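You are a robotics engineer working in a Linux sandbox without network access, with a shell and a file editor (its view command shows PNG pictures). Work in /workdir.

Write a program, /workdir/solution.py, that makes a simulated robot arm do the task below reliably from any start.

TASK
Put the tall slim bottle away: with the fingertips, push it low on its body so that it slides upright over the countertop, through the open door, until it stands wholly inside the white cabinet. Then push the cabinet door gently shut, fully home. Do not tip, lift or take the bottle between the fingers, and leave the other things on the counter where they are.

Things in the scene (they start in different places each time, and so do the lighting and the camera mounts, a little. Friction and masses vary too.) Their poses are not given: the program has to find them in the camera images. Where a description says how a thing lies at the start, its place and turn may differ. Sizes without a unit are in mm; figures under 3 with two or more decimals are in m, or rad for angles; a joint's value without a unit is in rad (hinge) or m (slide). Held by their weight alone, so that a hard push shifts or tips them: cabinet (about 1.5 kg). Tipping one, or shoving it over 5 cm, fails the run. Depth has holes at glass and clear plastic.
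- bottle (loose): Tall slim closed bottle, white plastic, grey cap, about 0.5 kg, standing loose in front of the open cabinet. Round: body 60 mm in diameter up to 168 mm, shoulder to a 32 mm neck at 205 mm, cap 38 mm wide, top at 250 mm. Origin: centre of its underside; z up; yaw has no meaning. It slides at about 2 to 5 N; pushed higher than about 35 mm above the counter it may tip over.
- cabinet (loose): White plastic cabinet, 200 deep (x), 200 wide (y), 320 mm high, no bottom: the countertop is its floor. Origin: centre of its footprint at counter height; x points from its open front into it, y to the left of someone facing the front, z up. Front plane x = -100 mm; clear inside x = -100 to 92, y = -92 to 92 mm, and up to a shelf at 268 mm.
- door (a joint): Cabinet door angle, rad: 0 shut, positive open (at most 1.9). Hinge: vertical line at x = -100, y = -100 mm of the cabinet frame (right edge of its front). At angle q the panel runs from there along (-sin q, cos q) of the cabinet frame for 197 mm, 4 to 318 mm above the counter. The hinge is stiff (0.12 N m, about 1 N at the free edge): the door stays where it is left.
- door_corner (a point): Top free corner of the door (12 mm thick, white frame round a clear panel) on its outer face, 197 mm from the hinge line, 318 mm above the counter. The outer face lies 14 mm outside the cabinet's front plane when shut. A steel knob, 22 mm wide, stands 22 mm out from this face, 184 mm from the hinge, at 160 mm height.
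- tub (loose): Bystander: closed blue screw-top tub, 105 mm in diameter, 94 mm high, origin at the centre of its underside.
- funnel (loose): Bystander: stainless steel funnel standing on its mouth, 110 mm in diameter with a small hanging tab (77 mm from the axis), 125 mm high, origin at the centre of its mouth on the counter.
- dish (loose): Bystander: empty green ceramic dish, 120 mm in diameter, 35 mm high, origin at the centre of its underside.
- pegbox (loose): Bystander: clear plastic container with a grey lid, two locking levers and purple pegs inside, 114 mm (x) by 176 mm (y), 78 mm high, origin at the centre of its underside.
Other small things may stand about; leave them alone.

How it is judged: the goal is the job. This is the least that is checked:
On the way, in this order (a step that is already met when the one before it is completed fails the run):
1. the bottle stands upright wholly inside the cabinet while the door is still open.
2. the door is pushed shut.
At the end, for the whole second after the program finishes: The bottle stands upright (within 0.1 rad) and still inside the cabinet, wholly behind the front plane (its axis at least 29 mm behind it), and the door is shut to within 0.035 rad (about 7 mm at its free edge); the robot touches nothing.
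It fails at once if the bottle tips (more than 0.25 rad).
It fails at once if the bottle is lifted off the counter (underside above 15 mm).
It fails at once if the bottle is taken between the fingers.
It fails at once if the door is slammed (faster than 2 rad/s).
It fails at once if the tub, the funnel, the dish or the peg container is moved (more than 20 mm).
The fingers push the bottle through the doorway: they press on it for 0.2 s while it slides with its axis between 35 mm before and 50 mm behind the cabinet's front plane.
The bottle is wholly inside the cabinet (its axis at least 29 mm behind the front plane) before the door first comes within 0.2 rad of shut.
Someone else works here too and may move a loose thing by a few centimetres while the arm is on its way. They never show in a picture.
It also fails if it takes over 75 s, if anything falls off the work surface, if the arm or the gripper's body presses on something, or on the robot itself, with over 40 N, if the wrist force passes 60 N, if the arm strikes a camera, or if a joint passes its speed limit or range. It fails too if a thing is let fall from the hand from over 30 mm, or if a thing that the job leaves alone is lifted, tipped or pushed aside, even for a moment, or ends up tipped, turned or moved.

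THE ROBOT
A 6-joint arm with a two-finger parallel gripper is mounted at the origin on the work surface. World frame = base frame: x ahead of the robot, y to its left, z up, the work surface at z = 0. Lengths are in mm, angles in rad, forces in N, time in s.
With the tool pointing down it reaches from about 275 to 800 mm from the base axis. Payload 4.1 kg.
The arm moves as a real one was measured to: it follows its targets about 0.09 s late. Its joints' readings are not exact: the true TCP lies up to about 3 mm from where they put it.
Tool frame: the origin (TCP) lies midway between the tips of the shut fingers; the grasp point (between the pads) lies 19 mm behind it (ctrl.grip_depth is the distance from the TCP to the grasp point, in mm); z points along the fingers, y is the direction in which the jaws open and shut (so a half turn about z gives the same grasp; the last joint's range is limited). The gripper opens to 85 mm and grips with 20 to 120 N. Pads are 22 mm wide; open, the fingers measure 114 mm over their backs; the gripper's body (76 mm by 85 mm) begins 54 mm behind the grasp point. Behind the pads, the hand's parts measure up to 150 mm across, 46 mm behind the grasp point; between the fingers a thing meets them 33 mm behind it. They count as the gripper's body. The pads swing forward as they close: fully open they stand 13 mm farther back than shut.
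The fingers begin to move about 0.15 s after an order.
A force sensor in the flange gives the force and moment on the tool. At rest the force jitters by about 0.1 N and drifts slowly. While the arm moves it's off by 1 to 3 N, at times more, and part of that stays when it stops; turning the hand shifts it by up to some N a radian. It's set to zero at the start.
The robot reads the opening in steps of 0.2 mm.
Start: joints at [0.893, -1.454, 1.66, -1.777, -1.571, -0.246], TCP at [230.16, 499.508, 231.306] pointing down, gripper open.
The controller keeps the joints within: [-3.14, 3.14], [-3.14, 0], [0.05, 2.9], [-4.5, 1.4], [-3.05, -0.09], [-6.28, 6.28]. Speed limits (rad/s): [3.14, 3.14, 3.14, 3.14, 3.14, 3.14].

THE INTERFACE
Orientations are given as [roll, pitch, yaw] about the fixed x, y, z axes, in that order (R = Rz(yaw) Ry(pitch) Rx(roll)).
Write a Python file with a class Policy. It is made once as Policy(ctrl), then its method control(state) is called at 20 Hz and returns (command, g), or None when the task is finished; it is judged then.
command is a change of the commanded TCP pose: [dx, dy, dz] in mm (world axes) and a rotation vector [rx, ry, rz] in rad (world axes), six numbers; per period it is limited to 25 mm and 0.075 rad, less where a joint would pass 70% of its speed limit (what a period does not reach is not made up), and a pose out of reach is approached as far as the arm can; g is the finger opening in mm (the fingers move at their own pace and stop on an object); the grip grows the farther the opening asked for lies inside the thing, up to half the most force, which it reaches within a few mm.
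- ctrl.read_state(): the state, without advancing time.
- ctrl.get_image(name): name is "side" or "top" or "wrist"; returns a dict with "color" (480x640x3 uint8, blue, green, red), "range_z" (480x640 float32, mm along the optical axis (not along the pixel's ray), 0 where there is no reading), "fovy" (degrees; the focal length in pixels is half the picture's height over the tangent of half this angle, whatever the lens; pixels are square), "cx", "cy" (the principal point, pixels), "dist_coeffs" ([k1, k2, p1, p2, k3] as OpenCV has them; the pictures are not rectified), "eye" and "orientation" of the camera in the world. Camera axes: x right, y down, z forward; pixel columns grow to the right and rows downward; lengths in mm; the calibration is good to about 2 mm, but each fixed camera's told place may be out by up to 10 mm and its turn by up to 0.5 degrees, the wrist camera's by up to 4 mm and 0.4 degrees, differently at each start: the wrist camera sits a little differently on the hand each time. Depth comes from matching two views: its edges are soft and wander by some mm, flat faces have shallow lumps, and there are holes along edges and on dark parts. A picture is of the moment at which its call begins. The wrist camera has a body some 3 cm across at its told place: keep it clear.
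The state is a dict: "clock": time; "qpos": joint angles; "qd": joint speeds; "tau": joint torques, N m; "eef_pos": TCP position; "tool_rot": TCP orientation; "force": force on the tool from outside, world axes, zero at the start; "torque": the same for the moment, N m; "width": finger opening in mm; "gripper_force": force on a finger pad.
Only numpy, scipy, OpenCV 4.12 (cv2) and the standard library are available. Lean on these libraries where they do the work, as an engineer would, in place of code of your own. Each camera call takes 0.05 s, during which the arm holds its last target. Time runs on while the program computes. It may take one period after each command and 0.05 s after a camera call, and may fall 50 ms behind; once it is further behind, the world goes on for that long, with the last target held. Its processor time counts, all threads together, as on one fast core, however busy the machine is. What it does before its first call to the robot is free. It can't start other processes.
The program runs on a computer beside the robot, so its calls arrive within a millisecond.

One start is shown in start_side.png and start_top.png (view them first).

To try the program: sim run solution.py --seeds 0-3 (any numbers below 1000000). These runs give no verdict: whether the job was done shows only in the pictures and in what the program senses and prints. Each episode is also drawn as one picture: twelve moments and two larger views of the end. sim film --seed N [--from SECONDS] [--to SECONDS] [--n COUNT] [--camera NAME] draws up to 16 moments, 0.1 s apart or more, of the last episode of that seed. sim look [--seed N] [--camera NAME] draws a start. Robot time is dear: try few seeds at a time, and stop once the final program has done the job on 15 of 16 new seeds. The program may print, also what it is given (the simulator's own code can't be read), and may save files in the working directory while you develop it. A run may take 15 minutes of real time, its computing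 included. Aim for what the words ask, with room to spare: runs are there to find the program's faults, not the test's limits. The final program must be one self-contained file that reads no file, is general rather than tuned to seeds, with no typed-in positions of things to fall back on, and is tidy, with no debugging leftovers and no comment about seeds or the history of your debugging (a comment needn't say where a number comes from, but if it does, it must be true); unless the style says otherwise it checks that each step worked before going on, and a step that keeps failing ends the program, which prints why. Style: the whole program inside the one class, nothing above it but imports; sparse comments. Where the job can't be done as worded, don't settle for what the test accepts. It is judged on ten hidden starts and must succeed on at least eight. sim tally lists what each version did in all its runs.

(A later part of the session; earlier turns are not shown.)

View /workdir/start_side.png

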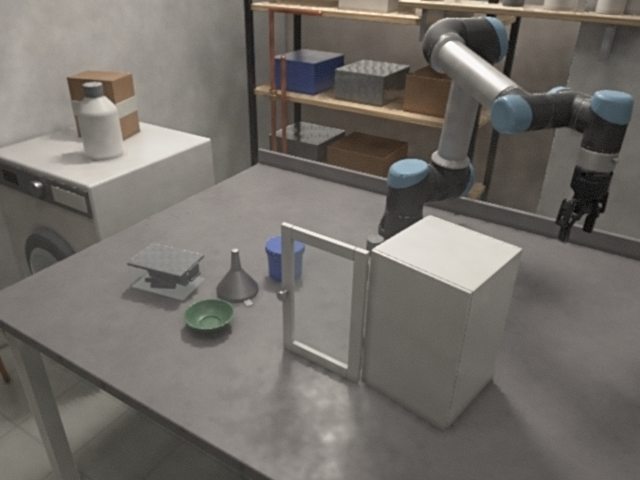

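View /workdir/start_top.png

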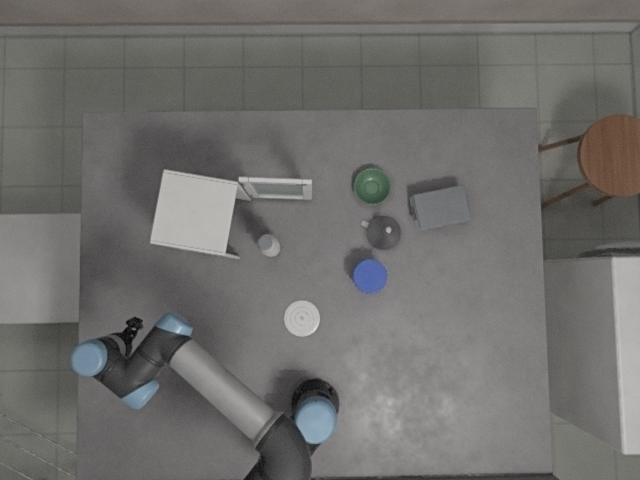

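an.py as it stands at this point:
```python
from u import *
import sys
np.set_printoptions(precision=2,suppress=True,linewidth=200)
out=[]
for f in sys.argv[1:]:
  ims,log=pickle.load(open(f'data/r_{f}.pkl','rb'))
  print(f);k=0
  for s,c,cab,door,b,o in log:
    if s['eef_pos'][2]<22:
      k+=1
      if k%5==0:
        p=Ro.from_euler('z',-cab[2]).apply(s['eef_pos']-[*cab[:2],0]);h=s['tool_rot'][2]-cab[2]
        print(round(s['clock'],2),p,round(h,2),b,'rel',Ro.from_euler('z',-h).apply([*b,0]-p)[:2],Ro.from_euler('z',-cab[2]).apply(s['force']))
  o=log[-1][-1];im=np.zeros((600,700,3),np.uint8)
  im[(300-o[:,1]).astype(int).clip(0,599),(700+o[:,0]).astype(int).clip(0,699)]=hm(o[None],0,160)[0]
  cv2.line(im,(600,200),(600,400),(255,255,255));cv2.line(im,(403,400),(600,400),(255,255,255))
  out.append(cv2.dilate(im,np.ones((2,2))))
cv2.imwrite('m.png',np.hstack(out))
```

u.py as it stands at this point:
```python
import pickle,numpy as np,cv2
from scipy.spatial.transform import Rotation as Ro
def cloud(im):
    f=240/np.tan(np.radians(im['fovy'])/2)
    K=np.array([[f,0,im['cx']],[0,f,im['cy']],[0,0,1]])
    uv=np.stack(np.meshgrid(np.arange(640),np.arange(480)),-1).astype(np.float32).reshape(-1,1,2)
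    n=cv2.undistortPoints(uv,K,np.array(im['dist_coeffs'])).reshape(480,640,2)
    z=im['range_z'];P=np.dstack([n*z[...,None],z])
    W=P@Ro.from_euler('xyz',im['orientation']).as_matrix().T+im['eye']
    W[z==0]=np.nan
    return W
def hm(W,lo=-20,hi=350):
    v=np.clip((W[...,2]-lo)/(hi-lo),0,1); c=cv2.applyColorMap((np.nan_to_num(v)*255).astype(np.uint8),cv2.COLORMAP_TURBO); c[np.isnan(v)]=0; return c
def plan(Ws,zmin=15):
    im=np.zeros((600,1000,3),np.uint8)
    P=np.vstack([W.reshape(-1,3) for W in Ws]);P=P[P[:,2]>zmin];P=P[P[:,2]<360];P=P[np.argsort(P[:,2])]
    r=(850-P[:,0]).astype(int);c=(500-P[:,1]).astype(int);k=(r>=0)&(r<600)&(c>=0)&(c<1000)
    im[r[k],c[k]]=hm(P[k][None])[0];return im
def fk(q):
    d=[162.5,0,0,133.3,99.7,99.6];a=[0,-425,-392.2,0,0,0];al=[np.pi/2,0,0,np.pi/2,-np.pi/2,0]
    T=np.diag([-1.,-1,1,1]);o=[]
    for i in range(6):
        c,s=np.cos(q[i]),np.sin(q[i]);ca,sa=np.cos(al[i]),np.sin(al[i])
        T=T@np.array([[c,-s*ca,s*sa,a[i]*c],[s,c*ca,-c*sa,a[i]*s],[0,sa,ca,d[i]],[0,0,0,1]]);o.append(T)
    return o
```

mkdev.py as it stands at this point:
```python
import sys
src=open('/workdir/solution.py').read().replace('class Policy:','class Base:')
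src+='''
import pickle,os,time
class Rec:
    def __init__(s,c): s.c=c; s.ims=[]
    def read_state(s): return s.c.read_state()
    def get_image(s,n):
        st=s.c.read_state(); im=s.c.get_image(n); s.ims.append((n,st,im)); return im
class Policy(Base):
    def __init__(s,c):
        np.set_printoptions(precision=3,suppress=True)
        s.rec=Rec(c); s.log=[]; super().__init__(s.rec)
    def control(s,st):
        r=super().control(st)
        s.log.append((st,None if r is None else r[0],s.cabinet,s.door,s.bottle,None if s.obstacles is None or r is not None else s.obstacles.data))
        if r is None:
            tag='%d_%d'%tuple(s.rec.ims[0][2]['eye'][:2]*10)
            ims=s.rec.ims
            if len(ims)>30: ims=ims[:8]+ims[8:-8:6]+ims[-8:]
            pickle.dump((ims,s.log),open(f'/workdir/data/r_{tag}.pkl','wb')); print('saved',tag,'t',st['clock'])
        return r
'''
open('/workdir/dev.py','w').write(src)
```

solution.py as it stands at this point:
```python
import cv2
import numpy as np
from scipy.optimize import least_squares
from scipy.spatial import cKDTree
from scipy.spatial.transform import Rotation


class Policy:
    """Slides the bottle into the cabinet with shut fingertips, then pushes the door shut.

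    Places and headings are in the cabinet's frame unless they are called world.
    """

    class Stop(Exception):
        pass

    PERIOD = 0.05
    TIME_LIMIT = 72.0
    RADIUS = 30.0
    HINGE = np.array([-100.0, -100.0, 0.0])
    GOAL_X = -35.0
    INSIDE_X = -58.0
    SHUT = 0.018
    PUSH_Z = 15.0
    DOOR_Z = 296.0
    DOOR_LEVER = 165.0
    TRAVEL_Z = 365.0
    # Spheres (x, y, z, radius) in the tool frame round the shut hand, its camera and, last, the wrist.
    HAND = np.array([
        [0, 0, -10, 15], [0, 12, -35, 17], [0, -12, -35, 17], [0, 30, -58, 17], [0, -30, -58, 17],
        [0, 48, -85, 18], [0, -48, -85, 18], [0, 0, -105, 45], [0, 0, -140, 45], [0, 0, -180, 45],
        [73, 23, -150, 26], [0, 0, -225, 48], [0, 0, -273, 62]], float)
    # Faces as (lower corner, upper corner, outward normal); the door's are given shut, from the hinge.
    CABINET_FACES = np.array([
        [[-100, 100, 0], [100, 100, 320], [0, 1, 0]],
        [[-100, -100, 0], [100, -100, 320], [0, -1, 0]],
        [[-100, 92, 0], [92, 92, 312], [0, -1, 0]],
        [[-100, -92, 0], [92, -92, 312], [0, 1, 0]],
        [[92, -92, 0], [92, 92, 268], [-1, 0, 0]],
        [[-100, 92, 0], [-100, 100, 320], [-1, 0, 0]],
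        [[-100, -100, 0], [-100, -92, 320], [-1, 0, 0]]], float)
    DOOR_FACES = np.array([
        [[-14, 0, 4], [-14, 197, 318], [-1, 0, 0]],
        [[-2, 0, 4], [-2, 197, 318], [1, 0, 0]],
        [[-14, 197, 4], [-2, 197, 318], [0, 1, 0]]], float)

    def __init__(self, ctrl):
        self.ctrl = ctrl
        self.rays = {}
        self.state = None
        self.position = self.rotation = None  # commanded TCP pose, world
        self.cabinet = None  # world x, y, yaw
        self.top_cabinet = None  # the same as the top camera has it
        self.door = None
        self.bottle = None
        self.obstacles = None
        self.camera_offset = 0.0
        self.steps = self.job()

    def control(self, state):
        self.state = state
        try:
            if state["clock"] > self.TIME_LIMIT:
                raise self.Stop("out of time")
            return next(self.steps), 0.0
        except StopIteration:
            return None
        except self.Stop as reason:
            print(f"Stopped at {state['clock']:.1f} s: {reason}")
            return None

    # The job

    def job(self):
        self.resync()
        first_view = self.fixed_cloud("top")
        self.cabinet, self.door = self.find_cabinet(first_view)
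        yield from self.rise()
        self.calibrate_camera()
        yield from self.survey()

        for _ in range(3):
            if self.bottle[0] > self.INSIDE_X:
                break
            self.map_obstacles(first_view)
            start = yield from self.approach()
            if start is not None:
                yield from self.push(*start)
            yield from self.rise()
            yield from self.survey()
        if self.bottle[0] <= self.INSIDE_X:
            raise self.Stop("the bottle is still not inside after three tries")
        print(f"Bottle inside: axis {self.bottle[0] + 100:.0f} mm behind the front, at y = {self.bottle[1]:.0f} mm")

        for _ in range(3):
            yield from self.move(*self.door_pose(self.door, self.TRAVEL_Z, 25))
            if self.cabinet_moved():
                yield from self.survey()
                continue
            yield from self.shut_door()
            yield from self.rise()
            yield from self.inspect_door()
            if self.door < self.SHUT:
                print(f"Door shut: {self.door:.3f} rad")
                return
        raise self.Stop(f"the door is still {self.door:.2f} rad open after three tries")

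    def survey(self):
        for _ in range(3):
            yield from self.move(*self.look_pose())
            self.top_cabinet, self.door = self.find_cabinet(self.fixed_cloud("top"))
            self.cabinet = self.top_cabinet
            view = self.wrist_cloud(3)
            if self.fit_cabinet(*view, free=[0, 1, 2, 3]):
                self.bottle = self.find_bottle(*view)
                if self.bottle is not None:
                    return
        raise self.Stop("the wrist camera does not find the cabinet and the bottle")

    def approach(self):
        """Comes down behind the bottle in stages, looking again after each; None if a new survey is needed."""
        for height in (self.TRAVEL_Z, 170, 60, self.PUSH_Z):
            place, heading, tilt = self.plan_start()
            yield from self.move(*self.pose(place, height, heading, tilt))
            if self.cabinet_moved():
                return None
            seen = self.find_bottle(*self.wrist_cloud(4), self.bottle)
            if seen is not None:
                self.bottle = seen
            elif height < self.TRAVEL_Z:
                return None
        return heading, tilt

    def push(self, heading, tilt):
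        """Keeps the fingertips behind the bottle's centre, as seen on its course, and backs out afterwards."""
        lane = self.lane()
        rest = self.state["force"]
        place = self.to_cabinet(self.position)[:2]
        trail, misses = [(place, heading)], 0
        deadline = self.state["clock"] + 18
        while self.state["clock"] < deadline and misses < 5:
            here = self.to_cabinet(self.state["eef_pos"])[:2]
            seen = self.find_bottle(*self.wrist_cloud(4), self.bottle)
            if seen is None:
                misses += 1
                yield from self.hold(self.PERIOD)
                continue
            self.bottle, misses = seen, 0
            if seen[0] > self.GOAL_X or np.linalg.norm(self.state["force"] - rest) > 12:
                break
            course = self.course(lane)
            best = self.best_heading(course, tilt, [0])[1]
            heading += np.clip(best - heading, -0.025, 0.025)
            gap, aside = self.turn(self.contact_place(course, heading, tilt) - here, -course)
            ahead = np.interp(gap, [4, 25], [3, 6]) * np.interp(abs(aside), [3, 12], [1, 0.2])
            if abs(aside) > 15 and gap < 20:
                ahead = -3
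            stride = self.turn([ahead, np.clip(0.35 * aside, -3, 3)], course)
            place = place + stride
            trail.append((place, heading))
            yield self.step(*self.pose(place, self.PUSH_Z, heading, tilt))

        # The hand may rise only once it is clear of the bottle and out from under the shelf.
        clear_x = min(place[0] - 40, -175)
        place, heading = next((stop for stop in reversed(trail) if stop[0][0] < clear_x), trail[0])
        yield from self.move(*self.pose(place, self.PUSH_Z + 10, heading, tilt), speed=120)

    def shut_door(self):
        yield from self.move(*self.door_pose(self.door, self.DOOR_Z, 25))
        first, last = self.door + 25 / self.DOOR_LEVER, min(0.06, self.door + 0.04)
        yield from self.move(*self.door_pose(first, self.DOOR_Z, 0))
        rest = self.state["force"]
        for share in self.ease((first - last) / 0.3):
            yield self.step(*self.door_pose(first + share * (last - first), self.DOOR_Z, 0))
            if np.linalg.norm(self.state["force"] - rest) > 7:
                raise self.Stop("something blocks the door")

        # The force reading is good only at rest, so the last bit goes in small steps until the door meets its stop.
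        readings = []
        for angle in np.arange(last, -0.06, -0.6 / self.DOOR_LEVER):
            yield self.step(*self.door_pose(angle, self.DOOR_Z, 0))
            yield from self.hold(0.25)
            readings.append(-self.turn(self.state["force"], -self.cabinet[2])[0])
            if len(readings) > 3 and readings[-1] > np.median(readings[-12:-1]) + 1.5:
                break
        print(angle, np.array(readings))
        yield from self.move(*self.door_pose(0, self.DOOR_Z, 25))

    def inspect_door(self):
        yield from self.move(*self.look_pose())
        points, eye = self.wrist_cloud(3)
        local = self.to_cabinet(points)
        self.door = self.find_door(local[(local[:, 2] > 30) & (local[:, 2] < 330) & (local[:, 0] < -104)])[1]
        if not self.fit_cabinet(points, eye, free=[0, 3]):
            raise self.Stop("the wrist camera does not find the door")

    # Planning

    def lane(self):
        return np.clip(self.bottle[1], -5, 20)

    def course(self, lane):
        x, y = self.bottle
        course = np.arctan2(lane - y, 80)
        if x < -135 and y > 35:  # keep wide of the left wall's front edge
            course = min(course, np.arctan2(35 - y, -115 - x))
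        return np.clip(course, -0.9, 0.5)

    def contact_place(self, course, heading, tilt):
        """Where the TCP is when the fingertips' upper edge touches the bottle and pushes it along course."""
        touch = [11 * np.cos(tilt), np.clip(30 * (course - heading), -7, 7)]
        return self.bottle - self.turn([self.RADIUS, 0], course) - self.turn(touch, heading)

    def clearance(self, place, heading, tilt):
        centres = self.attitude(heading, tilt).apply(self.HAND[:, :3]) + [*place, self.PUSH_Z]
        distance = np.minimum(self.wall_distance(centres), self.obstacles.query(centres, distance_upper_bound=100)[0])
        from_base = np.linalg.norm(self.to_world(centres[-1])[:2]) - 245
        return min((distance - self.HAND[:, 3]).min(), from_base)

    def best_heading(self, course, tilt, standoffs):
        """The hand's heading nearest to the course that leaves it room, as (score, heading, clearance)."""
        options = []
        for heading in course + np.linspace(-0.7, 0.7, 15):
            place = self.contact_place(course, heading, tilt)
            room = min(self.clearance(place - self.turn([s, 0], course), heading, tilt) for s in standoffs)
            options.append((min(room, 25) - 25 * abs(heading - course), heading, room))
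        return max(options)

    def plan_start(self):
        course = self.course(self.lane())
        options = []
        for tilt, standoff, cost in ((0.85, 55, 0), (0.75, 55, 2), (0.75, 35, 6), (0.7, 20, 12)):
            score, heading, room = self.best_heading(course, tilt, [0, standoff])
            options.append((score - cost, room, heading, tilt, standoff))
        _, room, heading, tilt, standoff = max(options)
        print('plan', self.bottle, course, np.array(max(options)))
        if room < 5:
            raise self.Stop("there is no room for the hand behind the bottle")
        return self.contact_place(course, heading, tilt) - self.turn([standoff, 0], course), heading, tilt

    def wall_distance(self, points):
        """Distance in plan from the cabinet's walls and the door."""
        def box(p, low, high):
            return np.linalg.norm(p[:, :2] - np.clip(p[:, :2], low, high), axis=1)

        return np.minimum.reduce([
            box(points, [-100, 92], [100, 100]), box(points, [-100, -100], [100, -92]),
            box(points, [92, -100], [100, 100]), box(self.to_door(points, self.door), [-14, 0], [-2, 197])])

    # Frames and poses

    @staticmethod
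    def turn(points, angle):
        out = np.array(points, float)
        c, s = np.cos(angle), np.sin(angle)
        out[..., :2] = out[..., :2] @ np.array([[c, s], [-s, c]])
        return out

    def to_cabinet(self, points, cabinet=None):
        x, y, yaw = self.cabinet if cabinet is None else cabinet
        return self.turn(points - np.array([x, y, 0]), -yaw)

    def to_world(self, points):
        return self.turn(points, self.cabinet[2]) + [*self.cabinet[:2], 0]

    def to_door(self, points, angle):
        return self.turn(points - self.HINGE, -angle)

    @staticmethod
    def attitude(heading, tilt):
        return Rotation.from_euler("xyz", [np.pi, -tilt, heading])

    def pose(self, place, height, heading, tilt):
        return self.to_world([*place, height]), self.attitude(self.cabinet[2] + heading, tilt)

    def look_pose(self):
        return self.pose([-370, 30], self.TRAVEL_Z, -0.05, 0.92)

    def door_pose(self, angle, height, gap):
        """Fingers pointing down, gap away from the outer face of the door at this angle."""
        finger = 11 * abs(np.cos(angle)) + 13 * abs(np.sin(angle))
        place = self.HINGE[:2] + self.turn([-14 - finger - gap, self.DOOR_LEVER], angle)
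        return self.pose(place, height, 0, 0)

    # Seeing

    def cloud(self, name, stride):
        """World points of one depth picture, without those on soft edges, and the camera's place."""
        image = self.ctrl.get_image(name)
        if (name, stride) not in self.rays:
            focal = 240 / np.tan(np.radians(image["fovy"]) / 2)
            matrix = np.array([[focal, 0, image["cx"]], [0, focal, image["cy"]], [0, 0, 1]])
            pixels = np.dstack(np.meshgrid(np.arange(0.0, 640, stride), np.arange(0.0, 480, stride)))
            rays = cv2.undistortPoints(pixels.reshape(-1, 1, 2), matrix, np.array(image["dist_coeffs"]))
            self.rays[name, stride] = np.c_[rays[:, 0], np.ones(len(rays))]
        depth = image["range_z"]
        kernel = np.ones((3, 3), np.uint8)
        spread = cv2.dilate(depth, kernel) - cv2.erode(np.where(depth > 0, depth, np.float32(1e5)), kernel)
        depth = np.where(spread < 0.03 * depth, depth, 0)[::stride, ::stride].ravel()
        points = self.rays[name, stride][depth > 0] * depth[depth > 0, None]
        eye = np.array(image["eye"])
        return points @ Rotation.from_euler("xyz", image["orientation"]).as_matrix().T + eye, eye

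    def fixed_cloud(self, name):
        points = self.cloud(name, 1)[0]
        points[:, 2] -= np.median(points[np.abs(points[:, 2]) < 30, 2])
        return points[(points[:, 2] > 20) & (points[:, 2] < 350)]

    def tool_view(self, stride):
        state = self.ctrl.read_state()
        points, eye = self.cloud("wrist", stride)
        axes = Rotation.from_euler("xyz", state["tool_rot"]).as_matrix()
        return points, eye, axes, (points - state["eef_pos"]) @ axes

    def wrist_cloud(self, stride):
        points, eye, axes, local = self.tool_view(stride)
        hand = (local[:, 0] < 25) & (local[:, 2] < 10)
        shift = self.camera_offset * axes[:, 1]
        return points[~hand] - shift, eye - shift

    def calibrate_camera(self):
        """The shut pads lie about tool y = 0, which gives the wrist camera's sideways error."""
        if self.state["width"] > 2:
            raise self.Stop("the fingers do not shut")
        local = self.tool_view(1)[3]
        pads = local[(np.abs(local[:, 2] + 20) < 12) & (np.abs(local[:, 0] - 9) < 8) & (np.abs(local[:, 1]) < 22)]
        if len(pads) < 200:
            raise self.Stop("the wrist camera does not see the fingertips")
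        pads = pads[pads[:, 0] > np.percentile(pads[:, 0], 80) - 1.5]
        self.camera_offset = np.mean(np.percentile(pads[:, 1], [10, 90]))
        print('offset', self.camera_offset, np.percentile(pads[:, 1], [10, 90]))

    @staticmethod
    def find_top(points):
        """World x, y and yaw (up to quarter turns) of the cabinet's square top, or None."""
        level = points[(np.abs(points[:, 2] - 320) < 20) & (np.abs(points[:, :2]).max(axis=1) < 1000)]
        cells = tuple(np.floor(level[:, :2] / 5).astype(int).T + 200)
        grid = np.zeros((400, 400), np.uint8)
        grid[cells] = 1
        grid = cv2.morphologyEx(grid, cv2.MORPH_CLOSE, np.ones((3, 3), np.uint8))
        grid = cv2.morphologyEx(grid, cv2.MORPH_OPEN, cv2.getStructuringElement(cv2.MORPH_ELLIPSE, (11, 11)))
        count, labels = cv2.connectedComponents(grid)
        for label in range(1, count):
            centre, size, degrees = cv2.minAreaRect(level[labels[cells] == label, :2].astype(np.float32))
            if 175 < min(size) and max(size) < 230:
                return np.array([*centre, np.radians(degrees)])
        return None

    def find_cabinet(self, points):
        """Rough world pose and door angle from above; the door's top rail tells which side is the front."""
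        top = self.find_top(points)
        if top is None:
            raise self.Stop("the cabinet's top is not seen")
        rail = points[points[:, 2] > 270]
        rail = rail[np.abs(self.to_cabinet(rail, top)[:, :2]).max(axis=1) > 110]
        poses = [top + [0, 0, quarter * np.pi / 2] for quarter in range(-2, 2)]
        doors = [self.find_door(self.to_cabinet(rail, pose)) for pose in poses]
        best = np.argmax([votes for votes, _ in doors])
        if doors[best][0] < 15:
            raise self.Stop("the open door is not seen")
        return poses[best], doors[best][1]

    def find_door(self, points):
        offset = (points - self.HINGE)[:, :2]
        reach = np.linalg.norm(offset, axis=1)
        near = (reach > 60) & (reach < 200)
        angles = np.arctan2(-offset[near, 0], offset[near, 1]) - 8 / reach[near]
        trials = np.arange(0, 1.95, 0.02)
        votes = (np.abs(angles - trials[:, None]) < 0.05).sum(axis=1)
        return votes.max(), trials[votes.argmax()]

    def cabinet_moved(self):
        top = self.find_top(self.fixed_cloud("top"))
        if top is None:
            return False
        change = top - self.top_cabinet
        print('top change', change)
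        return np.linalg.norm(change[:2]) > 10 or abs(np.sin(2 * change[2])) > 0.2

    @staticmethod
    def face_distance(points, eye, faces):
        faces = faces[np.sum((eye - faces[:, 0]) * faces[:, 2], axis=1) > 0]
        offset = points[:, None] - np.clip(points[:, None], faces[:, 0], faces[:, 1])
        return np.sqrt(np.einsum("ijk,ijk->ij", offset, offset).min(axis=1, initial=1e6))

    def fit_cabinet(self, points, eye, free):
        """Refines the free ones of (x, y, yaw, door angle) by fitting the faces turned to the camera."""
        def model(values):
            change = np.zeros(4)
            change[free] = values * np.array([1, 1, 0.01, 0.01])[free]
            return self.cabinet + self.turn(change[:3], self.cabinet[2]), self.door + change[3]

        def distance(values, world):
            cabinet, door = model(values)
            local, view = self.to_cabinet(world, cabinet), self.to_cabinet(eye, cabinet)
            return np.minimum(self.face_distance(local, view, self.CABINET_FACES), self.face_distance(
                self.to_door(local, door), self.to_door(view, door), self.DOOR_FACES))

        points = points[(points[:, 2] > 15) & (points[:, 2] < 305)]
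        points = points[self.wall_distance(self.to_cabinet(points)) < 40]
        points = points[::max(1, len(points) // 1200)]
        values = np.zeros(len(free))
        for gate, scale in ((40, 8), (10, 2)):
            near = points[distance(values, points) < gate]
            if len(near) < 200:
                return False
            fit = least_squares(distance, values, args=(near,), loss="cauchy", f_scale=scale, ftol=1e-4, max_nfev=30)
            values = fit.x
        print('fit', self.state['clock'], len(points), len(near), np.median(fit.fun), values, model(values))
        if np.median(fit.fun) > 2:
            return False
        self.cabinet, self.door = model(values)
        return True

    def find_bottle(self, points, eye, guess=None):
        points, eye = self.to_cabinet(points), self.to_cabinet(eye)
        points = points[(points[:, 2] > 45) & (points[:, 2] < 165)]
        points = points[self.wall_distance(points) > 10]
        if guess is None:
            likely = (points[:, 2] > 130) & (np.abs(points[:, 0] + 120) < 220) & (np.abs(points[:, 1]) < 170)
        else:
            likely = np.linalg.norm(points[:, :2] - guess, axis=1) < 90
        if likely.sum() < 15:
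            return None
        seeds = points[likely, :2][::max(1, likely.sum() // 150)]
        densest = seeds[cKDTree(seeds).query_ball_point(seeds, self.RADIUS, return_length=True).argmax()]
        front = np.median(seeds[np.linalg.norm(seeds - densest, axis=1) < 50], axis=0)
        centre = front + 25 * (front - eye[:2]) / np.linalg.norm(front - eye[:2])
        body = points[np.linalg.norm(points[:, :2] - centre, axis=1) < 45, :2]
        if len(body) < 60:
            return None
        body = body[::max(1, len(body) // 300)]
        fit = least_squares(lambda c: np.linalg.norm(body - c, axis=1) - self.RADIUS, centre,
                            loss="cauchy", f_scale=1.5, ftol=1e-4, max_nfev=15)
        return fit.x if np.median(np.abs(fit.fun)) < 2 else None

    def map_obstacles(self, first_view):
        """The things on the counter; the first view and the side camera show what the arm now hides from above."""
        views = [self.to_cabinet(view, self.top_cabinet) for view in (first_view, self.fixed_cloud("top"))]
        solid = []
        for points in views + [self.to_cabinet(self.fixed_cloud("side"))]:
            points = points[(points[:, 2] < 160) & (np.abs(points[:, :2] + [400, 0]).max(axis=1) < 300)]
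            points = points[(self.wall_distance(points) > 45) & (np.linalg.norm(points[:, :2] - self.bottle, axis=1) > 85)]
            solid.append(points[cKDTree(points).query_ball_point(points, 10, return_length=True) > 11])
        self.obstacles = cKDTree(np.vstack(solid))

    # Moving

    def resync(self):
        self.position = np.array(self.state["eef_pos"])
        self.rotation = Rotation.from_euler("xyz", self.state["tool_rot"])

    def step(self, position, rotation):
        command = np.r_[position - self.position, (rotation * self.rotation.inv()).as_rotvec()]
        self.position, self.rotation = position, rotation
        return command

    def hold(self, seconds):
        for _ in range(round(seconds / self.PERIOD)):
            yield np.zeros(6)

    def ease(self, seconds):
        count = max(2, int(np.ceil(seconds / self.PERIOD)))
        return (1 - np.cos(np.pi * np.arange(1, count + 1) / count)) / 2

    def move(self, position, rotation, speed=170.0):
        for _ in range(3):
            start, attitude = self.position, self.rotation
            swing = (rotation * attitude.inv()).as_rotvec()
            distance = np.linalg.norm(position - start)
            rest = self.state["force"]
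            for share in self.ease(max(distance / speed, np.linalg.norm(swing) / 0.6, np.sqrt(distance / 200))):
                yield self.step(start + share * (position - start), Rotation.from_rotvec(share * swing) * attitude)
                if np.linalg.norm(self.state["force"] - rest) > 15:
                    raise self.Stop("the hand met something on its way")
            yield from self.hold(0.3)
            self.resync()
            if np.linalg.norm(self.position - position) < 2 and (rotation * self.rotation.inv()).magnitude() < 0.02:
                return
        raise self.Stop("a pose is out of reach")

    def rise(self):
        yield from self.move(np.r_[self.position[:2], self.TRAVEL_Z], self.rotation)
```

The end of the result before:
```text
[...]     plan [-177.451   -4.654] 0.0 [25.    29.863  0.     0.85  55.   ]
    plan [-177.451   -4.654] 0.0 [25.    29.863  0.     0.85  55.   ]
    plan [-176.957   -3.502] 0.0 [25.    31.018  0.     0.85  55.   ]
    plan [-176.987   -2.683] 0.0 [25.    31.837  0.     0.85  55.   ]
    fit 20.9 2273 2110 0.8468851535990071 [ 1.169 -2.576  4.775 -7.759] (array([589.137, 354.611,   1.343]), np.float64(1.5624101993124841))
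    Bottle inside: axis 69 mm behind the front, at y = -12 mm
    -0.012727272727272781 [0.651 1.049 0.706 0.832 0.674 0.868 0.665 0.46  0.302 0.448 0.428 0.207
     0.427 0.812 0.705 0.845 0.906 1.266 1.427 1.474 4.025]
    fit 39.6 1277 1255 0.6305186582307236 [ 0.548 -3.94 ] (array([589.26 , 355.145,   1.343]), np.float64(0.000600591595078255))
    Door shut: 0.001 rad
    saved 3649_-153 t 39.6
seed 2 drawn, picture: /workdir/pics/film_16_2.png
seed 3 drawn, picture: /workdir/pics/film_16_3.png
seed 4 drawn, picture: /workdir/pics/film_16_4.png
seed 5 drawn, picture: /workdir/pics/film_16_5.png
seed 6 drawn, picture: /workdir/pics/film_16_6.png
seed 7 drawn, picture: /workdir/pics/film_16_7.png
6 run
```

```bash
cd /workdir; python3 an.py 3649_-153 4066_-182; python3 -c "
from u import *
import glob
out=[]
for f in sorted(glob.glob('data/r_*.pkl')):
  ims,log=pickle.load(open(f,'rb'))
  t=[i['color'] for n,s,i in ims if n=='top']
  g=[cv2.cvtColor(x,cv2.COLOR_BGR2GRAY) for x in (t[0],t[1],t[-1])]
  out.append(np.dstack(g)[100:340,100:520])
cv2.imwrite('m2.png',np.vstack([np.hstack(out[:4]),np.hstack(out[4:8])]))
"
```

View /workdir/m2.png

```text
3649_-153
9.6 [-269.23   -2.63   14.97] -0.0 [-176.99   -2.68] rel [92.24 -0.04] [-0.89  0.86  1.61]
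10.1 [-257.7   -2.5   15. ] -0.0 [-176.95   -2.61] rel [80.74  0.06] [-2.55  1.13  0.52]
10.6 [-227.74   -2.43   15.  ] -0.0 [-176.83   -2.49] rel [50.9  0. ] [-2.62  0.3   0.56]
11.1 [-208.3    -2.56   14.99] -0.0 [-173.38   -2.74] rel [34.92 -0.12] [-3.63  0.59  0.79]
11.6 [-193.32   -3.41   15.  ] 0.01 [-158.45   -4.12] rel [34.87 -1.08] [-4.99  0.05  1.4 ]
12.1 [-178.26   -5.54   15.  ] 0.03 [-143.48   -5.72] rel [34.76 -1.24] [-4.43  0.42  1.39]
12.6 [-163.17   -7.61   15.02] 0.05 [-128.39   -7.22] rel [34.75 -1.32] [-3.77  0.59  1.26]
13.1 [-148.14  -11.35   14.97] -0.03 [-113.06   -9.45] rel [35.02  2.83] [-4.27  1.57  2.25]
13.6 [-133.89  -17.21   15.06] -0.1 [-98.47 -11.53] rel [34.67  9.22] [-4.12 -0.01  0.86]
14.1 [-118.81  -20.2    15.  ] -0.18 [-83.09 -12.58] rel [33.79 13.85] [-4.25  0.04  0.95]
14.6 [-103.7   -20.29   15.04] -0.18 [-68.03 -11.95] rel [33.6 14.6] [-4.34  0.75  0.52]
15.1 [-88.74 -19.02  15.02] -0.19 [-53.   -10.76] rel [33.5  14.95] [-4.14 -0.03  1.71]
15.6 [-73.83 -17.76  15.14] -0.11 [-38.57  -9.46] rel [34.13 12.13] [-4.35  0.32  1.44]
16.0 [-66.57 -15.65  15.16] -0.12 [-32.53  -8.81] rel [33.02 10.74] [-0.13  0.66  1.  ]
16.25 [-91.42 -13.37  17.25] -0.08 [-32.53  -8.81] rel [58.3   9.45] [-0.57  0.99  0.03]
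16.5 [-133.84   -9.69   21.01] -0.03 [-32.53  -8.81] rel [101.24   3.72] [-1.07  0.3   0.83]
4066_-182
9.85 [-281.99   59.1    14.98] -0.23 [-192.09   38.39] rel [92.26 -0.02] [-0.09  0.6   2.96]
10.35 [-270.77   56.47   15.02] -0.23 [-191.99   38.34] rel [80.84 -0.03] [-1.44  1.59  2.72]
10.85 [-241.56   49.79   15.  ] -0.23 [-191.91   38.38] rel [50.95  0.01] [-1.44  0.39  3.34]
11.35 [-222.6    45.33   15.01] -0.23 [-190.28   38.11] rel [33.11  0.18] [-3.37  1.01  3.24]
11.85 [-207.96   42.19   15.03] -0.21 [-175.44   35.82] rel [33.14  0.41] [-2.1   0.54  3.6 ]
12.35 [-193.2    39.52   15.02] -0.18 [-160.52   33.98] rel [33.14  0.47] [-3.39  0.92  4.51]
12.85 [-178.35   37.31   15.04] -0.16 [-145.57   32.39] rel [33.14  0.42] [-2.54  1.46  3.13]
13.35 [-163.47   35.46   15.06] -0.15 [-130.56   31.28] rel [33.17  0.61] [-2.96  0.79  3.49]
13.85 [-148.52   34.03   15.06] -0.13 [-115.61   30.17] rel [33.13  0.5 ] [-2.8   0.8   4.14]
14.35 [-133.54   32.83   15.06] -0.12 [-100.57   29.42] rel [33.14  0.56] [-2.15  0.69  4.3 ]
14.85 [-118.56   31.86   15.08] -0.11 [-85.59  28.75] rel [33.11  0.57] [-2.61  1.4   4.71]
15.35 [-103.57   31.01   15.07] -0.1 [-70.52  28.16] rel [33.16  0.59] [-2.75  0.72  4.66]
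15.85 [-88.54  30.38  15.08] -0.1 [-55.48  27.68] rel [33.16  0.54] [-2.34  0.14  3.77]
16.35 [-73.49  30.43  15.04] -0.05 [-40.3   27.65] rel [33.27 -1.21] [-2.24  1.74  3.78]
16.75 [-66.2   32.63  15.22] 0.03 [-33.93  28.39] rel [32.15 -5.08] [-0.1   0.2   2.58]
17.0 [-92.88  33.7   17.6 ] -0.02 [-33.93  28.39] rel [59.03 -4.22] [-0.32  1.05  2.16]
17.25 [-136.85   35.35   21.58] -0.09 [-33.93  28.39] rel [103.12   2.6 ] [0.1  1.06 3.04]
```

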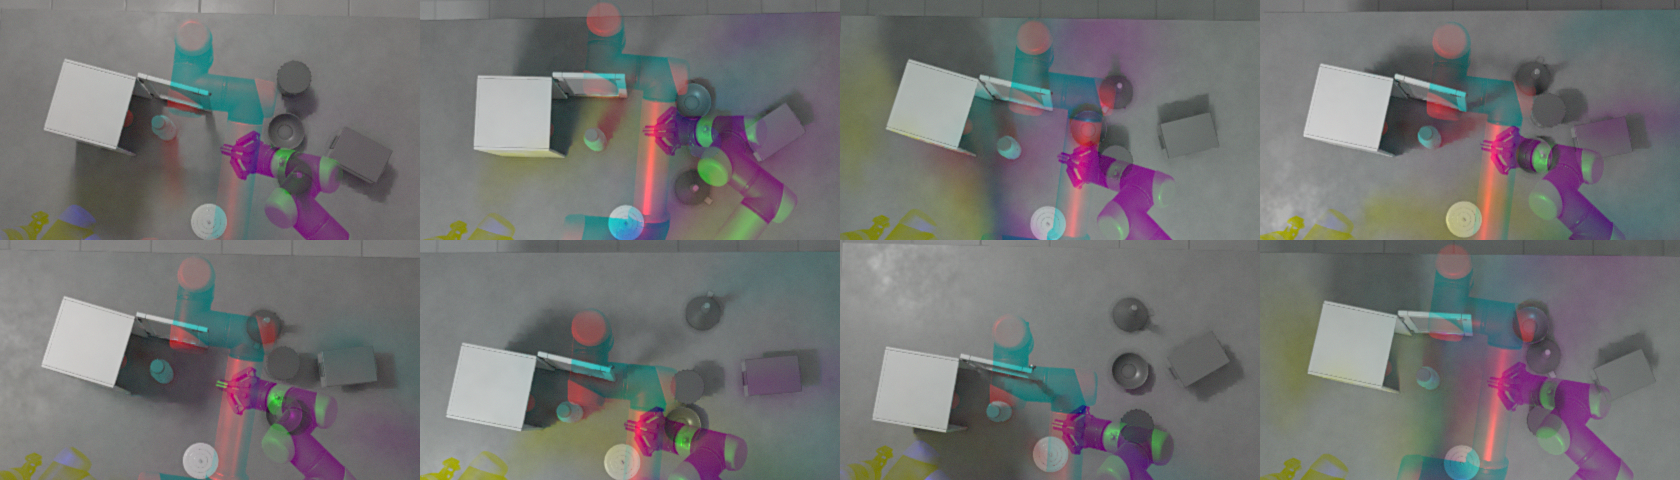

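```bash
cd /workdir; python3 - <<'E'
s=open('solution.py').read()
def rep(a,b):
    global s
    assert s.count(a)==1,a
    s=s.replace(a,b)
rep('''            place = place + stride
            trail.append((place, heading))
            yield self.step(*self.pose(place, self.PUSH_Z, heading, tilt))
''','''            place = place + (stride if abs(best - heading) < 0.15 else 0.3 * stride)
            trail.append((place, heading))
            yield self.step(*self.pose(place, self.PUSH_Z, heading, tilt))
            if len(trail) % 10 == 0:
                if self.cabinet_moved():
                    break
                yield from self.hold(self.PERIOD)
''')
rep("np.clip(self.bottle[1], -5, 20)","np.clip(self.bottle[1], 5, 20)")
rep("min(0.06, self.door + 0.04)","min(0.075, self.door + 0.05)")
open('solution.py','w').write(s)
E
python3 mkdev.py
cp dev.py st1.py; cat >> st1.py <<'E'
P0=Policy
class Policy(P0):
    pre=None
    def course(s,lane):
        if s.pre is not None: return s.pre
        return super().course(lane)
    def job(s):
        s.resync(); fv=s.fixed_cloud("top"); s.cabinet,s.door=s.find_cabinet(fv)
        yield from s.rise(); s.calibrate_camera(); yield from s.survey(); s.map_obstacles(fv)
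        s.pre=0.8 if s.bottle[1]>30 else -1.0
        s.GOAL_X=s.bottle[0]+(36 if s.pre>0 else 22)
        st=yield from s.approach()
        yield from s.push(*st)
        s.pre=None; s.GOAL_X=-35; print('PRE DONE',s.bottle,s.state['clock'])
        yield from s.rise()
        yield from Base.job(s)
E
cp dev.py st2.py; cat >> st2.py <<'E'
P0=Policy
class Policy(P0):
    lie=None; n=0
    def find_bottle(s,p,e,g=None):
        b=super().find_bottle(p,e,g)
        if b is not None and s.mode and s.n<6:
            s.n+=1; return b+[10,35]
        return b
    def survey(s):
        yield from super().survey()
        if s.lie is None:
            s.lie=1
            if not s.mode:
                d=np.array([-30,-10,0]); s.cabinet=s.cabinet+d; s.top_cabinet=s.top_cabinet+d
    def job(s):
        s.mode=s.ctrl.get_image('top')['eye'][1]<0
        print('mode',s.mode)
        yield from super().job()
E
sim run st1.py --seeds 1 | grep -v "top change";sim run st1.py --seeds 7 | grep -v "top change"; sim run st2.py --seeds 2-3 | grep -v "top change"
```

```text
seed 1: stopped at 58.25 s: the program stopped with an error, or used up its computing time (58.25 s)
  peaks (forces smoothed over 0.04 s; joint_speed as a share of its limit): {'wrist_N': 2.92, 'joint_speed': 0.64}
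  printed:
    Traceback (most recent call last):
      File "/workdir/st1.py", line 506, in control
        pickle.dump((ims,s.log),open(f'/workdir/data/r_{tag}.pkl','wb')); print('saved',tag,'t',st['clock'])
        ~~~~~~~~~~~^^^^^^^^^^^^^^^^^^^^^^^^^^^^^^^^^^^^^^^^^^^^^^^^^^^^^
    OSError: [Errno 27] File too large
    offset -2.0296643154552223 [-7.147  3.087]
    fit 5.1 1433 1357 0.7186758407447371 [-18.708 -10.981   1.669  -1.071] (array([585.3  , 327.678,   1.529]), np.float64(1.5692947001546682))
    plan [-204.682   46.503] 0.8 [ 5.495 22.995  0.1    0.85  55.   ]
    plan [-204.682   46.503] 0.8 [ 5.495 22.995  0.1    0.85  55.   ]
    plan [-204.888   47.352] 0.8 [ 6.186 23.686  0.1    0.85  55.   ]
    plan [-205.132   47.73 ] 0.8 [ 6.613 24.113  0.1    0.85  55.   ]
    PRE DONE [-166.523   83.106] 14.85
    offset -1.9125365857794336 [-6.95   3.125]
    fit 18.95 1405 1327 0.750111159445126 [-17.157  -7.375  -3.435   8.795] (array([585.172, 327.681,   1.53 ]), np.float64(1.5679495392574123))
    plan [-164.402   84.508] -0.7864693723282303 [25.    32.247 -0.786  0.85  55.   ]
    plan [-164.402   84.508] -0.7864693723282303 [25.    32.247 -0.786  0.85  55.   ]
    plan [-163.214   86.224] -0.8156562744549716 [23.984 23.984 -0.816  0.85  55.   ]
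    plan [-163.253   86.574] -0.818649108955074 [23.    35.887 -0.819  0.75  55.   ]
    fit 38.05 2235 2072 0.7557724901448069 [-19.403  -8.646  -0.037   2.859] (array([584.972, 327.72 ,   1.53 ]), np.float64(1.5685877332537155))
    Bottle inside: axis 69 mm behind the front, at y = 21 mm
    -0.015909090909090803 [-0.849 -0.168 -0.415 -0.471 -0.427 -0.93  -0.595 -0.315 -0.632  0.23
      0.159  0.443 -0.018 -0.14  -0.172 -0.228 -0.535 -0.461 -0.5   -0.479
     -0.987 -0.784 -0.532 -0.362  0.829  1.831]
    fit 58.2 1268 1244 0.6275907324798444 [ 1.066 -3.8  ] (array([585.015, 328.785,   1.53 ]), np.float64(0.001996725287496566))
    Door shut: 0.002 rad
seed 1 drawn, picture: /workdir/pics/film_17_1.png
1 run
seed 7: ran (20.35 s)
  peaks (forces smoothed over 0.04 s; joint_speed as a share of its limit): {'wrist_N': 2.74, 'joint_speed': 0.69}
  printed:
    offset -0.4778482511524529 [-5.421  4.465]
    fit 4.85 1324 1245 0.8732735909700984 [ 0.722 -1.55   3.299 -3.75 ] (array([589.249, 354.324,   1.343]), np.float64(1.5624991856511488))
    plan [-177.451   -4.654] -1.0 [25.    40.293 -1.     0.85  55.   ]
    plan [-177.451   -4.654] -1.0 [25.    40.293 -1.     0.85  55.   ]
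    plan [-175.955   -3.046] -1.0 [25.    39.634 -1.     0.85  55.   ]
    plan [-175.43    -2.639] -1.0 [25.    39.542 -1.     0.85  55.   ]
    PRE DONE [-155.42  -29.01] 14.15
    offset -0.46361044580142474 [-5.281  4.353]
    fit 18.85 1288 1210 0.9188625244910185 [ 1.669 -0.069  0.144  4.233] (array([588.99 , 354.48 ,   1.345]), np.float64(1.5623349099486048))
    plan [-155.804  -33.285] 0.44635495428528355 [-27.154  -9.654  -0.254   0.85   55.   ]
    Stopped at 18.9 s: there is no room for the hand behind the bottle
    saved 3649_-153 t 18.85
seed 7 drawn, picture: /workdir/pics/film_18_7.png
1 run
seed 2: ran (44.85 s, 0.05 s of it while the program computed)
  peaks (forces smoothed over 0.04 s; joint_speed as a share of its limit): {'wrist_N': 2.83, 'joint_speed': 0.38}
  printed:
    mode False
    offset 1.164779540226244 [-3.874  6.203]
    fit 4.9 1433 1357 0.7250217558873133 [-3.865  5.967 -0.483  3.021] (array([601.594, 339.58 ,   1.3  ]), np.float64(1.6302093744084813))
    plan [-187.232    6.693] 0.0 [25.    53.773  0.     0.85  55.   ]
    fit 7.45 1498 1421 0.786666573952445 [-4.966  5.083 -0.683  3.338] (array([602.053, 339.307,   1.296]), np.float64(1.6333844262436883))
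    plan [-186.851    6.387] 0.0 [25.   54.03  0.    0.85 55.  ]
    plan [-186.851    6.387] 0.0 [25.   54.03  0.    0.85 55.  ]
    plan [-187.341    7.85 ] 0.0 [25.    55.521  0.     0.85  55.   ]
    plan [-187.798    8.405] 0.0 [25.    56.103  0.     0.85  55.   ]
    fit 24.55 2398 2231 0.7375583474443488 [-5.938  4.737  0.165 -0.541] (array([601.584, 339.678,   1.298]), np.float64(1.6345903085709221))
    Bottle inside: axis 71 mm behind the front, at y = 6 mm
    0.0022727272727273568 [1.166 1.124 1.118 1.37  1.241 1.079 1.005 0.959 1.057 1.438 0.955 0.988
     0.578 0.68  0.772 0.882 0.405 0.514 0.993 1.041 2.908]
    fit 43.45 1296 1271 0.6975672646644853 [ 0.51  -5.301] (array([601.722, 340.169,   1.298]), np.float64(0.006994638566961968))
    Door shut: 0.007 rad
    saved 3841_112 t 43.45
seed 3: stopped at 44.28 s: the program stopped with an error, or used up its computing time (44.28 s, 0.07 s of it while the program computed)
  peaks (forces smoothed over 0.04 s; joint_speed as a share of its limit): {'wrist_N': 3.52, 'joint_speed': 0.54}
  printed:
    Traceback (most recent call last):
      File "/workdir/st2.py", line 506, in control
        pickle.dump((ims,s.log),open(f'/workdir/data/r_{tag}.pkl','wb')); print('saved',tag,'t',st['clock'])
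        ~~~~~~~~~~~^^^^^^^^^^^^^^^^^^^^^^^^^^^^^^^^^^^^^^^^^^^^^^^^^^^^^
    OSError: [Errno 27] File too large
    mode True
    offset 0.8201440825853743 [-3.937  5.577]
    fit 4.5 1353 1274 0.7658268802953401 [ 9.557  2.575 -3.867 11.702] (array([452.962, 393.948,   1.436]), np.float64(1.5170245490478316))
    plan [-193.772   60.602] -0.46964609982342187 [15.    31.759 -0.07   0.85  55.   ]
    plan [-193.772   60.602] -0.46964609982342187 [15.    31.759 -0.07   0.85  55.   ]
    plan [-192.991   60.896] -0.4725678512986215 [15.    30.531 -0.073  0.85  55.   ]
    plan [-193.399   61.275] -0.47631177500041616 [15.    29.105 -0.076  0.85  55.   ]
    fit 24.225 2231 2068 0.796979227111944 [ 6.636  4.178 -0.872  6.248] (array([452.645, 394.074,   1.435]), np.float64(1.5224807336614112))
    Bottle inside: axis 69 mm behind the front, at y = 15 mm
    -0.015909090909090803 [0.491 1.034 0.881 0.733 0.304 0.736 0.954 1.169 0.78  0.762 0.917 0.604
     0.759 0.337 0.749 0.86  0.573 1.587 1.833 1.675 1.153 1.021 1.345 1.28
     1.1   4.452]
    fit 44.225 1244 1218 0.635181667966803 [ 0.506 -3.974] (array([452.714, 394.576,   1.435]), np.float64(0.00025933579500291015))
    Door shut: 0.000 rad
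seed 2 drawn, picture: /workdir/pics/film_20_2.png
seed 3 drawn, picture: /workdir/pics/film_20_3.png
2 run
```

```bash
cd /workdir; python3 - <<'E'
s=open('solution.py').read()
def rep(a,b):
    global s
    assert s.count(a)==1,a
    s=s.replace(a,b)
rep('''        return np.clip(course, -0.9, 0.5)
''','''        # Steering left swings the hand towards the door, so that is done sparingly.
        return np.clip(course, -0.9, np.interp(x, [-150, -80], [0.12, 0.3]))
''')
rep("((0.85, 55, 0), (0.75, 55, 2), (0.75, 35, 6), (0.7, 20, 12))","((0.85, 55, 0), (0.75, 55, 2), (0.85, 35, 5), (0.75, 35, 6), (0.7, 20, 12))")
rep("np.linspace(-0.7, 0.7, 15)","np.linspace(-0.8, 0.7, 16)")
open('solution.py','w').write(s)
m=open('mkdev.py').read().replace("if len(ims)>30: ims=ims[:8]+ims[8:-8:6]+ims[-8:]","ims=ims[:4]+ims[-2:]")
open('mkdev.py','w').write(m)
E
rm data/r_*; n=$(grep -n '^P0=Policy' st1.py | cut -d: -f1); tail -n +$n st1.py > st1.tail; python3 mkdev.py; cat dev.py st1.tail | sed 's/else 22)/else 30)/' > st1.py; sim run st1.py --seeds 7 | grep -v "top change"; python3 an.py 3649_-153 | tail -22; sim film --seed 7 --from 22 --to 35 --n 12 --camera wrist
```

```text
seed 7: ran (56.72 s, 0.12 s of it while the program computed)
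  peaks (forces smoothed over 0.04 s; joint_speed as a share of its limit): {'wrist_N': 3.82, 'joint_speed': 0.69}
  printed:
    offset -0.4778482511524529 [-5.421  4.465]
    fit 4.85 1324 1245 0.8732735909700984 [ 0.722 -1.55   3.299 -3.75 ] (array([589.249, 354.324,   1.343]), np.float64(1.5624991856511488))
    plan [-177.451   -4.654] -1.0 [25.    40.293 -1.     0.85  55.   ]
    plan [-177.451   -4.654] -1.0 [25.    40.293 -1.     0.85  55.   ]
    plan [-175.948   -3.044] -1.0 [25.    39.635 -1.     0.85  55.   ]
    plan [-175.439   -2.587] -1.0 [25.    39.492 -1.     0.85  55.   ]
    PRE DONE [-146.233  -40.753] 14.7667
    offset -0.42035843528466765 [-5.393  4.552]
    fit 19.4667 1316 1207 0.8259417402849891 [-0.174 -0.389  0.372  2.181] (array([589.021, 354.328,   1.344]), np.float64(1.5618104528079806))
    plan [-146.186  -45.166] 0.12980824911605143 [ 5.887 23.387 -0.57   0.85  55.   ]
    plan [-146.186  -45.166] 0.12980824911605143 [ 5.887 23.387 -0.57   0.85  55.   ]
    plan [-145.844  -43.472] 0.1306881015304181 [ 7.454 24.954 -0.569  0.85  55.   ]
    plan [-145.486  -42.885] 0.1316072893977697 [ 7.5   25.409 -0.568  0.85  55.   ]
    fit 35.2167 2345 2099 0.8359831743912176 [ 1.03  -3.343  4.496 -7.728] (array([588.992, 354.542,   1.344]), np.float64(1.562715311329991))
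    Bottle inside: axis 68 mm behind the front, at y = -33 mm
    -0.015909090909090803 [0.604 0.69  0.672 0.584 0.537 0.407 0.574 0.829 0.866 1.125 0.857 0.5
     0.726 0.468 0.269 0.624 0.54  0.76  0.568 0.931 1.014 0.87  0.768 0.286
     1.865 3.713]
    fit 55.3667 1257 1236 0.677378132091178 [ 0.717 -4.058] (array([589.154, 355.241,   1.344]), np.float64(-0.0005772070442161756))
    Door shut: -0.001 rad
    saved 3649_-153 t 55.3667
seed 7 drawn, picture: /workdir/pics/film_21_7.png
1 run
11.57 [-202.8    40.16   15.06] -1.0 [-175.42   -2.6 ] rel [50.78 -0.08] [-3.87  1.63  0.13]
12.07 [-194.29   26.79   15.04] -1.0 [-175.4    -2.67] rel [35.   -0.03] [-3.95  2.18  0.95]
12.57 [-185.99   14.32   15.07] -1.0 [-166.58  -14.74] rel [34.94  0.63] [-3.58  3.29  1.4 ]
13.07 [-178.69    4.71   15.08] -1.0 [-159.12  -24.18] rel [34.88  0.85] [-4.1   2.99  2.02]
13.57 [-169.39   -7.14   15.11] -1.0 [-149.87  -36.02] rel [34.85  0.81] [-4.32  2.71  2.2 ]
13.97 [-165.36  -12.03   15.53] -1.0 [-146.23  -40.75] rel [34.5   0.56] [-1.57 -0.46  0.01]
14.22 [-184.41   14.71   19.95] -1.0 [-146.23  -40.75] rel [67.3   2.13] [-2.42  2.03  1.26]
24.42 [-239.67  -55.98   14.93] -0.57 [-145.49  -42.89] rel [72.29 61.77] [-2.04  0.57  0.73]
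24.87 [-234.16  -55.32   15.04] -0.57 [-145.33  -42.69] rel [68.07 58.45] [-3.24  0.28  0.67]
25.37 [-204.41  -51.27   15.04] -0.57 [-145.24  -42.74] rel [45.3 39. ] [-3.29  0.14  1.69]
25.87 [-185.68  -48.91   15.05] -0.57 [-145.17  -42.9 ] rel [30.93 26.84] [-2.72  0.39  0.27]
26.37 [-170.84  -47.34   15.03] -0.55 [-133.48  -41.94] rel [28.95 24.22] [-3.88  0.59  1.72]
26.87 [-158.33  -47.39   15.06] -0.52 [-121.06  -41.29] rel [29.22 23.93] [-4.9  -0.37  0.54]
27.37 [-143.44  -46.78   15.05] -0.58 [-106.04  -40.44] rel [27.74 25.87] [-4.9   0.11  0.71]
27.87 [-128.22  -46.97   15.07] -0.54 [-90.97 -39.42] rel [27.95 25.76] [-3.42  0.23  1.43]
28.37 [-115.56  -46.83   15.06] -0.51 [-78.68 -38.17] rel [27.9  25.64] [-4.83  0.31  1.21]
28.87 [-100.2   -45.71   15.09] -0.5 [-66.53 -36.53] rel [25.15 24.19] [-4.26  0.43  0.45]
29.37 [-88.24 -43.78  15.09] -0.5 [-51.59 -33.92] rel [27.45 26.22] [-4.77 -0.14  1.39]
29.87 [-73.39 -41.04  15.08] -0.5 [-36.74 -31.  ] rel [27.35 26.37] [-4.81  0.7   0.62]
30.27 [-69.21 -39.85  15.22] -0.5 [-30.94 -29.82] rel [28.75 27.17] [-1.54  0.93  0.81]
30.52 [-95.49 -41.79  17.62] -0.52 [-30.94 -29.82] rel [50.19 42.31] [-1.63 -0.02  0.54]
30.77 [-138.83  -45.03   21.59] -0.54 [-30.94 -29.82] rel [84.44 68.85] [-2.9   1.35  0.6 ]
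picture: /workdir/pics/part_0_7.png
```

View /workdir/pics/part_0_7.png

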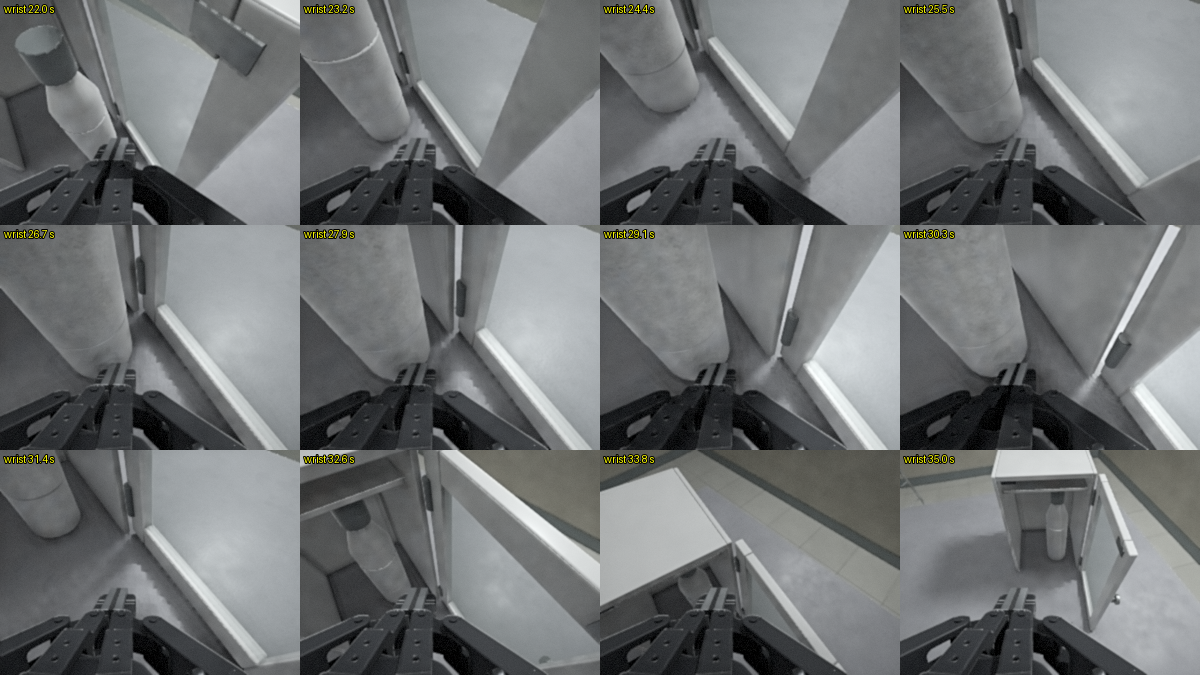

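```bash
cd /workdir; python3 - <<'E'
import re
s=open('solution.py').read()
def rep(a,b):
    global s
    assert s.count(a)==1,a
    s=s.replace(a,b)
s=''.join(l for l in s.splitlines(True) if not re.match(r"\s*print\(('|angle)",l))
rep("self.door_pose(self.door, self.TRAVEL_Z, 25)","self.door_pose(self.door + self.DOOR_GAP, self.TRAVEL_Z)")
rep('''        yield from self.move(*self.door_pose(self.door, self.DOOR_Z, 25))
        first, last = self.door + 25 / self.DOOR_LEVER, min(0.075, self.door + 0.05)
        yield from self.move(*self.door_pose(first, self.DOOR_Z, 0))
''','''        first, last = self.door + self.DOOR_GAP, min(0.075, self.door + 0.05)
        yield from self.move(*self.door_pose(first, self.DOOR_Z))
''')
rep("(last - first), self.DOOR_Z, 0)","(last - first), self.DOOR_Z)")
rep("self.door_pose(angle, self.DOOR_Z, 0)","self.door_pose(angle, self.DOOR_Z)")
rep("self.door_pose(0, self.DOOR_Z, 25)","self.door_pose(self.DOOR_GAP, self.DOOR_Z)")
rep('''    def door_pose(self, angle, height, gap):
        """Fingers pointing down, gap away from the outer face of the door at this angle."""''','''    def door_pose(self, angle, height):
        """Fingers pointing down, against the outer face of a door standing at this angle."""''')
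rep("-14 - finger - gap,","-14 - finger,")
rep("    DOOR_LEVER = 165.0\n","    DOOR_LEVER = 165.0\n    DOOR_GAP = 0.15\n")
rep('''            points = points[(self.wall_distance(points) > 45) & (np.linalg.norm(points[:, :2] - self.bottle, axis=1) > 85)]
''','''            from_bottle = np.linalg.norm(points[:, :2] - self.bottle, axis=1)
            points = points[(self.wall_distance(points) > 45) & (from_bottle > 85)]
''')
open('solution.py','w').write(s)
E
grep -n "print" solution.py; awk 'length>120' solution.py; sim run solution.py --seeds 100-107
```

```text
70:            print(f"Stopped at {state['clock']:.1f} s: {reason}")
94:        print(f"Bottle inside: axis {self.bottle[0] + 100:.0f} mm behind the front, at y = {self.bottle[1]:.0f} mm")
105:                print(f"Door shut: {self.door:.3f} rad")
seed 100: ran (43.37 s, 0.07 s of it while the program computed)
  peaks (forces smoothed over 0.04 s; joint_speed as a share of its limit): {'wrist_N': 2.96, 'joint_speed': 0.51}
  printed:
    Bottle inside: axis 69 mm behind the front, at y = 12 mm
    Door shut: 0.003 rad
seed 101: ran (43.66 s, 0.16 s of it while the program computed)
  peaks (forces smoothed over 0.04 s; joint_speed as a share of its limit): {'wrist_N': 2.9, 'joint_speed': 0.46}
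  printed:
    Bottle inside: axis 69 mm behind the front, at y = 29 mm
    Door shut: 0.001 rad
seed 102: ran (41.5 s, 0.05 s of it while the program computed)
  peaks (forces smoothed over 0.04 s; joint_speed as a share of its limit): {'wrist_N': 3.32, 'joint_speed': 0.47}
  printed:
    Bottle inside: axis 68 mm behind the front, at y = 10 mm
    Door shut: 0.005 rad
seed 103: ran (44.88 s, 0.07 s of it while the program computed)
  peaks (forces smoothed over 0.04 s; joint_speed as a share of its limit): {'wrist_N': 2.44, 'joint_speed': 0.35}
  printed:
    Bottle inside: axis 68 mm behind the front, at y = 20 mm
    Door shut: 0.000 rad
seed 104: ran (42.35 s)
  peaks (forces smoothed over 0.04 s; joint_speed as a share of its limit): {'wrist_N': 3.59, 'joint_speed': 0.45}
  printed:
    Bottle inside: axis 71 mm behind the front, at y = 18 mm
    Door shut: 0.002 rad
seed 105: ran (7.65 s)
  peaks (forces smoothed over 0.04 s; joint_speed as a share of its limit): {'wrist_N': 1.07, 'joint_speed': 0.34}
  printed:
    Stopped at 6.2 s: the wrist camera does not find the cabinet and the bottle
seed 106: ran (44.56 s, 0.06 s of it while the program computed)
  peaks (forces smoothed over 0.04 s; joint_speed as a share of its limit): {'wrist_N': 2.64, 'joint_speed': 0.49}
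  printed:
    Bottle inside: axis 69 mm behind the front, at y = 15 mm
    Door shut: 0.001 rad
seed 107: ran (41.51 s, 0.06 s of it while the program computed)
  peaks (forces smoothed over 0.04 s; joint_speed as a share of its limit): {'wrist_N': 3.44, 'joint_speed': 0.42}
  printed:
    Bottle inside: axis 73 mm behind the front, at y = 11 mm
    Door shut: 0.006 rad
seed 100 drawn, picture: /workdir/pics/film_29_100.png
seed 101 drawn, picture: /workdir/pics/film_29_101.png
seed 102 drawn, picture: /workdir/pics/film_29_102.png
seed 103 drawn, picture: /workdir/pics/film_29_103.png
seed 104 drawn, picture: /workdir/pics/film_29_104.png
seed 105 drawn, picture: /workdir/pics/film_29_105.png
seed 106 drawn, picture: /workdir/pics/film_29_106.png
seed 107 drawn, picture: /workdir/pics/film_29_107.png
8 run
```

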